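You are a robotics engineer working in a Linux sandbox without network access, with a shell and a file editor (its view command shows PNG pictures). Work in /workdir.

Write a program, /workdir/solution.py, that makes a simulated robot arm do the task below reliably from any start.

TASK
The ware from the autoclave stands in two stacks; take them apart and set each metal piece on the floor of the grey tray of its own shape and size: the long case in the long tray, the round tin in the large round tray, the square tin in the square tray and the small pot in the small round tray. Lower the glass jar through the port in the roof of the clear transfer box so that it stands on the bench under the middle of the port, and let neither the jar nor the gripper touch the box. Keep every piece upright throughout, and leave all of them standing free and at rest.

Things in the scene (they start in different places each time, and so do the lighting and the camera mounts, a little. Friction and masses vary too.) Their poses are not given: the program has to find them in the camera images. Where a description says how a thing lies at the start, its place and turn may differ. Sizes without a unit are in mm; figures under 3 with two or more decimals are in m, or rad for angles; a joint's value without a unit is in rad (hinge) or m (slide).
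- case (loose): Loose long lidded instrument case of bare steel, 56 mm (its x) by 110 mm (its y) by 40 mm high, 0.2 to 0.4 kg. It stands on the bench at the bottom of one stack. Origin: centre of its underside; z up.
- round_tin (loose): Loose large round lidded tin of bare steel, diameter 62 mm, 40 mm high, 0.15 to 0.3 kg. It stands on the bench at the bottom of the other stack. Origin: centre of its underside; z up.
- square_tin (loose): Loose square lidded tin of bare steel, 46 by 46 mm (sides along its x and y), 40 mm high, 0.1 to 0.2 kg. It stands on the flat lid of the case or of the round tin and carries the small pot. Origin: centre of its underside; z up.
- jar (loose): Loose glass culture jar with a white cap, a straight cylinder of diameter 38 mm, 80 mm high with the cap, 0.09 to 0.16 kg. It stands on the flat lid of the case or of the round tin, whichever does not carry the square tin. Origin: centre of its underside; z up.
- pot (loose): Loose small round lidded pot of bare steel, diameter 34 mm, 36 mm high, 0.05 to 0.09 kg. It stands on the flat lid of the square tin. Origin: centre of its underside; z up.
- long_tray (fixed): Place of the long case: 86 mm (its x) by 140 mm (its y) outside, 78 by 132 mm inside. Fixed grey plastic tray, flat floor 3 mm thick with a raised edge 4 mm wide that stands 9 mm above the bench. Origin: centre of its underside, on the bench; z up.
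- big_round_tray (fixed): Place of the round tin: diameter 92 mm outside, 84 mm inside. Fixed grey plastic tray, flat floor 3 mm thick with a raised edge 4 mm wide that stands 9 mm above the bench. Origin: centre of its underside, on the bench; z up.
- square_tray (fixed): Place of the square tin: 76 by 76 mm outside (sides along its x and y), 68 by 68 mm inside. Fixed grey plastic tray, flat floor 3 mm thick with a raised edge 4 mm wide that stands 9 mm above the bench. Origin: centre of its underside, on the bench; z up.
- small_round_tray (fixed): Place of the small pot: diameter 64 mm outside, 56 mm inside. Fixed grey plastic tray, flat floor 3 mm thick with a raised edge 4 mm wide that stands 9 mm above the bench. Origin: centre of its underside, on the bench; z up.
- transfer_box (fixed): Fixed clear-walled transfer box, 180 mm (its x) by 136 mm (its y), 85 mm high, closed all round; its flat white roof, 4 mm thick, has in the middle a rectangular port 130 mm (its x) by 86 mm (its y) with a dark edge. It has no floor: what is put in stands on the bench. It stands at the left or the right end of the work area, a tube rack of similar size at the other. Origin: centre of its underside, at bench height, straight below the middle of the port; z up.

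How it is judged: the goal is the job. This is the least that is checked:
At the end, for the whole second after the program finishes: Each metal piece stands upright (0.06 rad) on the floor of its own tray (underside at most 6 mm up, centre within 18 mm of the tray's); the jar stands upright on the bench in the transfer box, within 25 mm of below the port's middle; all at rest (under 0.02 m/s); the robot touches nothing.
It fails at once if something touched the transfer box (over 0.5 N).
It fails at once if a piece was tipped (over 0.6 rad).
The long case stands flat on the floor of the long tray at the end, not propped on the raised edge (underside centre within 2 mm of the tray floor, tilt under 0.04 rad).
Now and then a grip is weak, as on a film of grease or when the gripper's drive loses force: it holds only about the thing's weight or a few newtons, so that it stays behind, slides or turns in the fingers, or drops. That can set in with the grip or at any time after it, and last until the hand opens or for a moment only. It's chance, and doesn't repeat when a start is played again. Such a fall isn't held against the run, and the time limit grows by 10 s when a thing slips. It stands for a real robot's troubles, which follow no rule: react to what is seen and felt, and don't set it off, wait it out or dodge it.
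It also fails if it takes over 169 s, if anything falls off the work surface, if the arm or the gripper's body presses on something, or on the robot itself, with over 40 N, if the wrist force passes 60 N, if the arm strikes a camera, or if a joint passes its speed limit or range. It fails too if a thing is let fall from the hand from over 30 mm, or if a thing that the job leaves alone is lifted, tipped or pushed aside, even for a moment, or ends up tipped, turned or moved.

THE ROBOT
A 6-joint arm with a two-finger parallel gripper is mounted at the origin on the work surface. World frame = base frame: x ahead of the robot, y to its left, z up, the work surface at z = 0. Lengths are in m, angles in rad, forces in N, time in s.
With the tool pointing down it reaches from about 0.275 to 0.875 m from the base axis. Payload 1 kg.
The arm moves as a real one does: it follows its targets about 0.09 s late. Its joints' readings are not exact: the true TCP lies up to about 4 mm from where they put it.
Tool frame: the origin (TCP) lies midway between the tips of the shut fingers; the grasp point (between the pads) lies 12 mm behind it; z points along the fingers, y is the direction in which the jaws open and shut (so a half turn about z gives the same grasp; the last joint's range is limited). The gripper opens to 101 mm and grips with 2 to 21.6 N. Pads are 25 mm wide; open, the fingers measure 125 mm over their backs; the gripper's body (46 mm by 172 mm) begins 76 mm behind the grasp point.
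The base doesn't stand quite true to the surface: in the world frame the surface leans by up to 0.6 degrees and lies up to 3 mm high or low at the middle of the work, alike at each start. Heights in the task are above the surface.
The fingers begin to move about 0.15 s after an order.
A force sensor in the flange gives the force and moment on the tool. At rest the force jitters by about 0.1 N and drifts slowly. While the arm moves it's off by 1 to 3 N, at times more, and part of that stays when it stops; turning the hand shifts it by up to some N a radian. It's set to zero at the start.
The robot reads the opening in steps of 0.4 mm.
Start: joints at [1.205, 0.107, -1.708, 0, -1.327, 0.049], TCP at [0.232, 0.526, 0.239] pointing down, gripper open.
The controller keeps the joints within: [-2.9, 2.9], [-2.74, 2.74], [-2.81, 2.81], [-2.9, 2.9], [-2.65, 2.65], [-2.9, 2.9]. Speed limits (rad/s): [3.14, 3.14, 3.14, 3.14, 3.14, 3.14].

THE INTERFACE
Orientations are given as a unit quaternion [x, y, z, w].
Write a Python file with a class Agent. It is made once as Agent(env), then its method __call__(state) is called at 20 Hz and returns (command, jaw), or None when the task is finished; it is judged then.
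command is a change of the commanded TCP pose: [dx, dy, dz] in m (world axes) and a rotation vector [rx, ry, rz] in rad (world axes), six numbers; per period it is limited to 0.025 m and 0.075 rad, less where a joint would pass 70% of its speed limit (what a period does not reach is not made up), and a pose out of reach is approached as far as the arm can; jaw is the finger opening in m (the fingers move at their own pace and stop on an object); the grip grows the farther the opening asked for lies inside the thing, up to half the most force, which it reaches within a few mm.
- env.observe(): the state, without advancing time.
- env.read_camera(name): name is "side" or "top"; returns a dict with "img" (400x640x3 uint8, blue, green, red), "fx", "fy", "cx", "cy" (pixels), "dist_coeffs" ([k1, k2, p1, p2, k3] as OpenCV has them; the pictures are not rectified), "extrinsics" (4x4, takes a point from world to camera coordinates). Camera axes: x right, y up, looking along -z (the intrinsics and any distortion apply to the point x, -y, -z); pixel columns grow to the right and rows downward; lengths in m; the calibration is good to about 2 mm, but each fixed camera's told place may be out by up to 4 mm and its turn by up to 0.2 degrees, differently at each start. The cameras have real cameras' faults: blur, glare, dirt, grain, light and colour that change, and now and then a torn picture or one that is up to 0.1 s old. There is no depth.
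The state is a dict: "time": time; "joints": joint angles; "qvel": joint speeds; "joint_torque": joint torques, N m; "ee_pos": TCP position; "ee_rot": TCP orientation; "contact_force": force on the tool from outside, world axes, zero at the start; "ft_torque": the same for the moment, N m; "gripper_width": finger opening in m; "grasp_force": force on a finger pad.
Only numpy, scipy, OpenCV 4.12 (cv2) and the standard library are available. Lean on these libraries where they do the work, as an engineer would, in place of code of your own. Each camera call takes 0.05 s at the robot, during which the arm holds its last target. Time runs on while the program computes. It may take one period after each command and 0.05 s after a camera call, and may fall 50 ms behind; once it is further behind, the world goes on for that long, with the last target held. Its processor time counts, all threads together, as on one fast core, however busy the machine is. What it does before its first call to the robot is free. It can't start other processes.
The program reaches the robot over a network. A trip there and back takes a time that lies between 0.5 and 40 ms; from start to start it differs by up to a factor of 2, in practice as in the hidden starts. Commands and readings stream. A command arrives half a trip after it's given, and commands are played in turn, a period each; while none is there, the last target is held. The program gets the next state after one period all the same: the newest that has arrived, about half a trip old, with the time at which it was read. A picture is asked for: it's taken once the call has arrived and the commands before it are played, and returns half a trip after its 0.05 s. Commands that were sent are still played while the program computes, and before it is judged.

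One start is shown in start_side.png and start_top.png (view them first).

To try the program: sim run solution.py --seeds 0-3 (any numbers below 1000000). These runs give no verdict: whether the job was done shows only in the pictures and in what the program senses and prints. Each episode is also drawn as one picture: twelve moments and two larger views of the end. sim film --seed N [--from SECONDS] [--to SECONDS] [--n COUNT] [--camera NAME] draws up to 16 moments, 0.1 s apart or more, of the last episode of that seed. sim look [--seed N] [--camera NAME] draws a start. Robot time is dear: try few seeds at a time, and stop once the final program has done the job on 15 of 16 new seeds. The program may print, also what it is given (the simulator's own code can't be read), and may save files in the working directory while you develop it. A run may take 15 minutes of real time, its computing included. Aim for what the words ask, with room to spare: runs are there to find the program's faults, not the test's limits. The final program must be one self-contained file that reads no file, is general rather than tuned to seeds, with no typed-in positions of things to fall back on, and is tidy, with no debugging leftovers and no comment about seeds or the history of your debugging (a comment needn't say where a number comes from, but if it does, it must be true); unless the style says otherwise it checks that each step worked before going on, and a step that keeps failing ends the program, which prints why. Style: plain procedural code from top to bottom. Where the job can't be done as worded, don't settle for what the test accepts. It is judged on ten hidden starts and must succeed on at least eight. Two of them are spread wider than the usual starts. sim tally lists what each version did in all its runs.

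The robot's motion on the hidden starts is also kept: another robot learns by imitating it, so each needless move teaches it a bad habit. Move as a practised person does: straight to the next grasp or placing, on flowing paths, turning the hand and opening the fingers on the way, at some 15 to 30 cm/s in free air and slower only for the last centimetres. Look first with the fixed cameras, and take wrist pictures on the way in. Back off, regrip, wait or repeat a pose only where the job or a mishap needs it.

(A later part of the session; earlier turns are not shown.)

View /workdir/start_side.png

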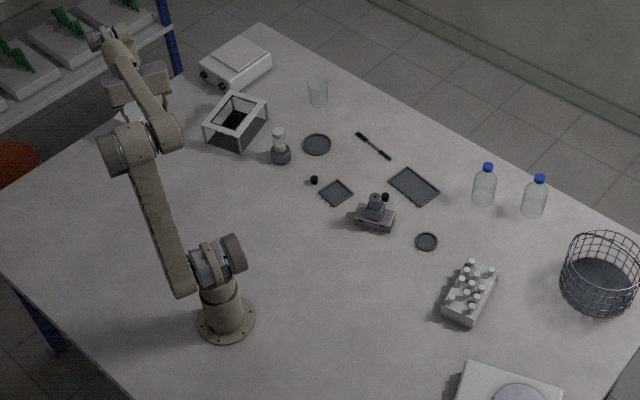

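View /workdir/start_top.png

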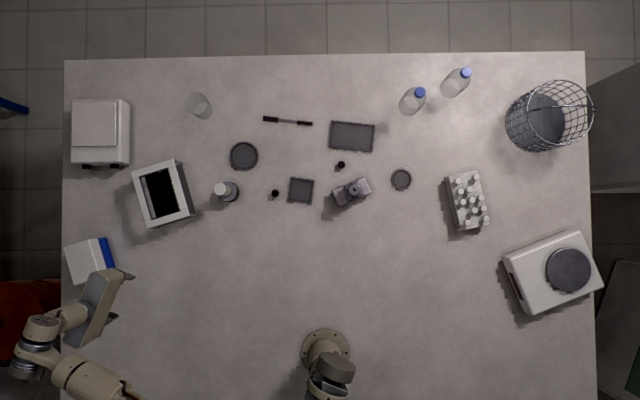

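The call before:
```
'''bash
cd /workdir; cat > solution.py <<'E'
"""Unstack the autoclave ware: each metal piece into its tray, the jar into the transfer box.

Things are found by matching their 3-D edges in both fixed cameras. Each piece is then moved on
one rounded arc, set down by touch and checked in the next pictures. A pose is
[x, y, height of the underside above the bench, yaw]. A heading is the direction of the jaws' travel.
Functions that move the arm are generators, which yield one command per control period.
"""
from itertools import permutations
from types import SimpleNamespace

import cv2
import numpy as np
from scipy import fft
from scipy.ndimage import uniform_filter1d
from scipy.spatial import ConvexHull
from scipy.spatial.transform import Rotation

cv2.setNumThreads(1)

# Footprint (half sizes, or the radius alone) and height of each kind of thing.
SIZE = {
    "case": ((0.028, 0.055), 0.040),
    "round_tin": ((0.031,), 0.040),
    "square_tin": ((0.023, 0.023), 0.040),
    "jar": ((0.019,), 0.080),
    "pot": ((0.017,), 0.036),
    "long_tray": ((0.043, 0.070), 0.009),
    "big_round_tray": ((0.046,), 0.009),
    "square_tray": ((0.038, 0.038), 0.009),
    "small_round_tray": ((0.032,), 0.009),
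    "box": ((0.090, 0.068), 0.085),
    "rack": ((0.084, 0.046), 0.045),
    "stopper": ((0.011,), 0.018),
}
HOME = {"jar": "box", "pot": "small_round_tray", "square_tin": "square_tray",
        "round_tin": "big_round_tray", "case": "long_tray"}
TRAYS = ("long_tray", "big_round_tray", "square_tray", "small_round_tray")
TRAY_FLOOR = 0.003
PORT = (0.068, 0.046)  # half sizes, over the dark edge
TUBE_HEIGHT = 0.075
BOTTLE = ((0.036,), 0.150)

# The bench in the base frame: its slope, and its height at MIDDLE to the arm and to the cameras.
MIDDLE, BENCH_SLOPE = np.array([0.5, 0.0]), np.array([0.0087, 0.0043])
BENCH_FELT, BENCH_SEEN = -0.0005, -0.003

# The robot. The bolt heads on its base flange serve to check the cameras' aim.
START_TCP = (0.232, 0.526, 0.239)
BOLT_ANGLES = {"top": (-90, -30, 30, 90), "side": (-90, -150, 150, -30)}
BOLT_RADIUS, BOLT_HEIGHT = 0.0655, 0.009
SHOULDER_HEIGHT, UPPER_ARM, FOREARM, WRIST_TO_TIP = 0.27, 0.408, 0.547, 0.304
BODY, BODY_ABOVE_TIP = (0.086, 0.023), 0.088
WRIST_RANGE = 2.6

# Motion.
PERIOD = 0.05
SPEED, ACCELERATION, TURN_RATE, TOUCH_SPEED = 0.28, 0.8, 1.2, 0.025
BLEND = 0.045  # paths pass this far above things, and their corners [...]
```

View /workdir/z1.png

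View /workdir/z2.png

```text
0 1.64 0.13 {'box': 0.68, 'long_t': 0.74, 'big_ro': 0.7, 'square': 0.38, 'small_': 0.74, 'jar': 0.46, 'case': 0.56, 'pot': 0.56, 'round_': 0.53} 5
1 1.52 0.17 {'box': 0.58, 'long_t': 0.79, 'big_ro': 0.79, 'square': 0.34, 'small_': 0.8, 'jar': 0.46, 'case': 0.49, 'pot': 0.56, 'round_': 0.71} 8
2 1.36 0.12 {'box': 0.62, 'long_t': 0.79, 'big_ro': 0.78, 'square': 0.41, 'small_': 0.8, 'pot': 0.65, 'case': 0.39, 'jar': 0.51, 'round_': 0.6} 5
3 1.39 0.12 {'box': 0.67, 'long_t': 0.75, 'big_ro': 0.76, 'square': 0.4, 'small_': 0.74, 'pot': 0.71, 'case': 0.52, 'jar': 0.56, 'round_': 0.51} 6
4 1.44 0.12 {'box': 0.55, 'long_t': 0.77, 'big_ro': 0.77, 'square': 0.48, 'small_': 0.77, 'pot': 0.65, 'case': 0.46, 'jar': 0.44, 'round_': 0.54} 13
5 1.50 0.13 {'box': 0.59, 'long_t': 0.78, 'big_ro': 0.79, 'square': 0.39, 'small_': 0.77, 'pot': 0.69, 'case': 0.49, 'jar': 0.61, 'round_': 0.59} 5
6 1.66 0.12 {'box': 0.53, 'long_t': 0.75, 'big_ro': 0.79, 'square': 0.43, 'small_': 0.74, 'jar': 0.46, 'case': 0.46, 'pot': 0.66, 'round_': 0.61} 5
7 1.82 0.14 {'box': 0.57, 'long_t': 0.76, 'big_ro': 0.72, 'square': 0.36, 'small_': 0.76, 'jar': 0.41, 'case': 0.47, 'pot': 0.46, 'round_': 0.43} 5
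8 1.64 0.13 {'box': 0.62, 'long_t': 0.77, 'big_ro': 0.79, 'square': 0.34, 'small_': 0.78, 'jar': 0.49, 'case': 0.56, 'pot': 0.73, 'round_': 0.62} 5
9 1.33 0.13 {'box': 0.5, 'long_t': 0.73, 'big_ro': 0.71, 'square': 0.42, 'small_': 0.73, 'jar': 0.42, 'case': 0.53, 'pot': 0.6, 'round_': 0.64} 6
10 1.35 0.08 {'box': 0.62, 'long_t': 0.74, 'big_ro': 0.76, 'square': 0.34, 'small_': 0.77, 'jar': 0.53, 'case': 0.64, 'pot': 0.67, 'round_': 0.62} 9
11 1.18 0.13 {'box': 0.51, 'long_t': 0.77, 'big_ro': 0.8, 'square': 0.35, 'small_': 0.79, 'jar': 0.47, 'case': 0.48, 'pot': 0.61, 'round_': 0.51} 5
12 1.55 0.15 {'box': 0.62, 'long_t': 0.79, 'big_ro': 0.77, 'square': 0.37, 'small_': 0.8, 'jar': 0.46, 'case': 0.54, 'pot': 0.69, 'round_': 0.46} 5
13 1.43 0.08 {'box': 0.65, 'long_t': 0.8, 'big_ro': 0.77, 'square': 0.34, 'small_': 0.79, 'jar': 0.41, 'case': 0.55, 'pot': 0.75, 'round_': 0.59} 7
14 1.38 0.09 {'box': 0.6, 'long_t': 0.78, 'big_ro': 0.76, 'square': 0.44, 'small_': 0.76, 'pot': 0.65, 'case': 0.47, 'jar': 0.34, 'round_': 0.48} 5
15 1.26 0.08 {'box': 0.62, 'long_t': 0.77, 'big_ro': 0.8, 'square': 0.33, 'small_': 0.8, 'pot': 0.49, 'case': 0.44, 'jar': 0.48, 'round_': 0.56} 5
16 1.62 0.13 {'box': 0.58, 'long_t': 0.77, 'big_ro': 0.79, 'square': 0.46, 'small_': 0.78, 'pot': 0.67, 'case': 0.44, 'jar': 0.47, 'round_': 0.53} 5
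17 1.39 0.11 {'box': 0.58, 'long_t': 0.78, 'big_ro': 0.8, 'square': 0.41, 'small_': 0.8, 'jar': 0.44, 'case': 0.58, 'pot': 0.66, 'round_': 0.64} 5
18 1.06 0.10 {'box': 0.5, 'long_t': 0.71, 'big_ro': 0.73, 'square': 0.39, 'small_': 0.7, 'pot': 0.63, 'case': 0.45, 'jar': 0.43, 'round_': 0.46} 7
19 1.08 0.09 {'box': 0.71, 'long_t': 0.82, 'big_ro': 0.8, 'square': 0.34, 'small_': 0.79, 'jar': 0.54, 'case': 0.62, 'pot': 0.69, 'round_': 0.61} 5
20 1.18 0.09 {'box': 0.65, 'long_t': 0.78, 'big_ro': 0.81, 'square': 0.38, 'small_': 0.83, 'jar': 0.56, 'case': 0.58, 'pot': 0.67, 'round_': 0.68} 9
21 1.21 0.11 {'box': 0.57, 'long_t': 0.79, 'big_ro': 0.8, 'square': 0.46, 'small_': 0.77, 'jar': 0.47, 'case': 0.47, 'pot': 0.72, 'round_': 0.6} 7
22 1.53 0.09 {'box': 0.62, 'long_t': 0.72, 'big_ro': 0.75, 'square': 0.35, 'small_': 0.77, 'pot': 0.65, 'case': 0.54, 'jar': 0.52, 'round_': 0.48} 5
23 1.59 0.12 {'box': 0.63, 'long_t': 0.79, 'big_ro': 0.78, 'square': 0.47, 'small_': 0.78, 'jar': 0.62, 'case': 0.53, 'pot': 0.77, 'round_': 0.56} 6
```

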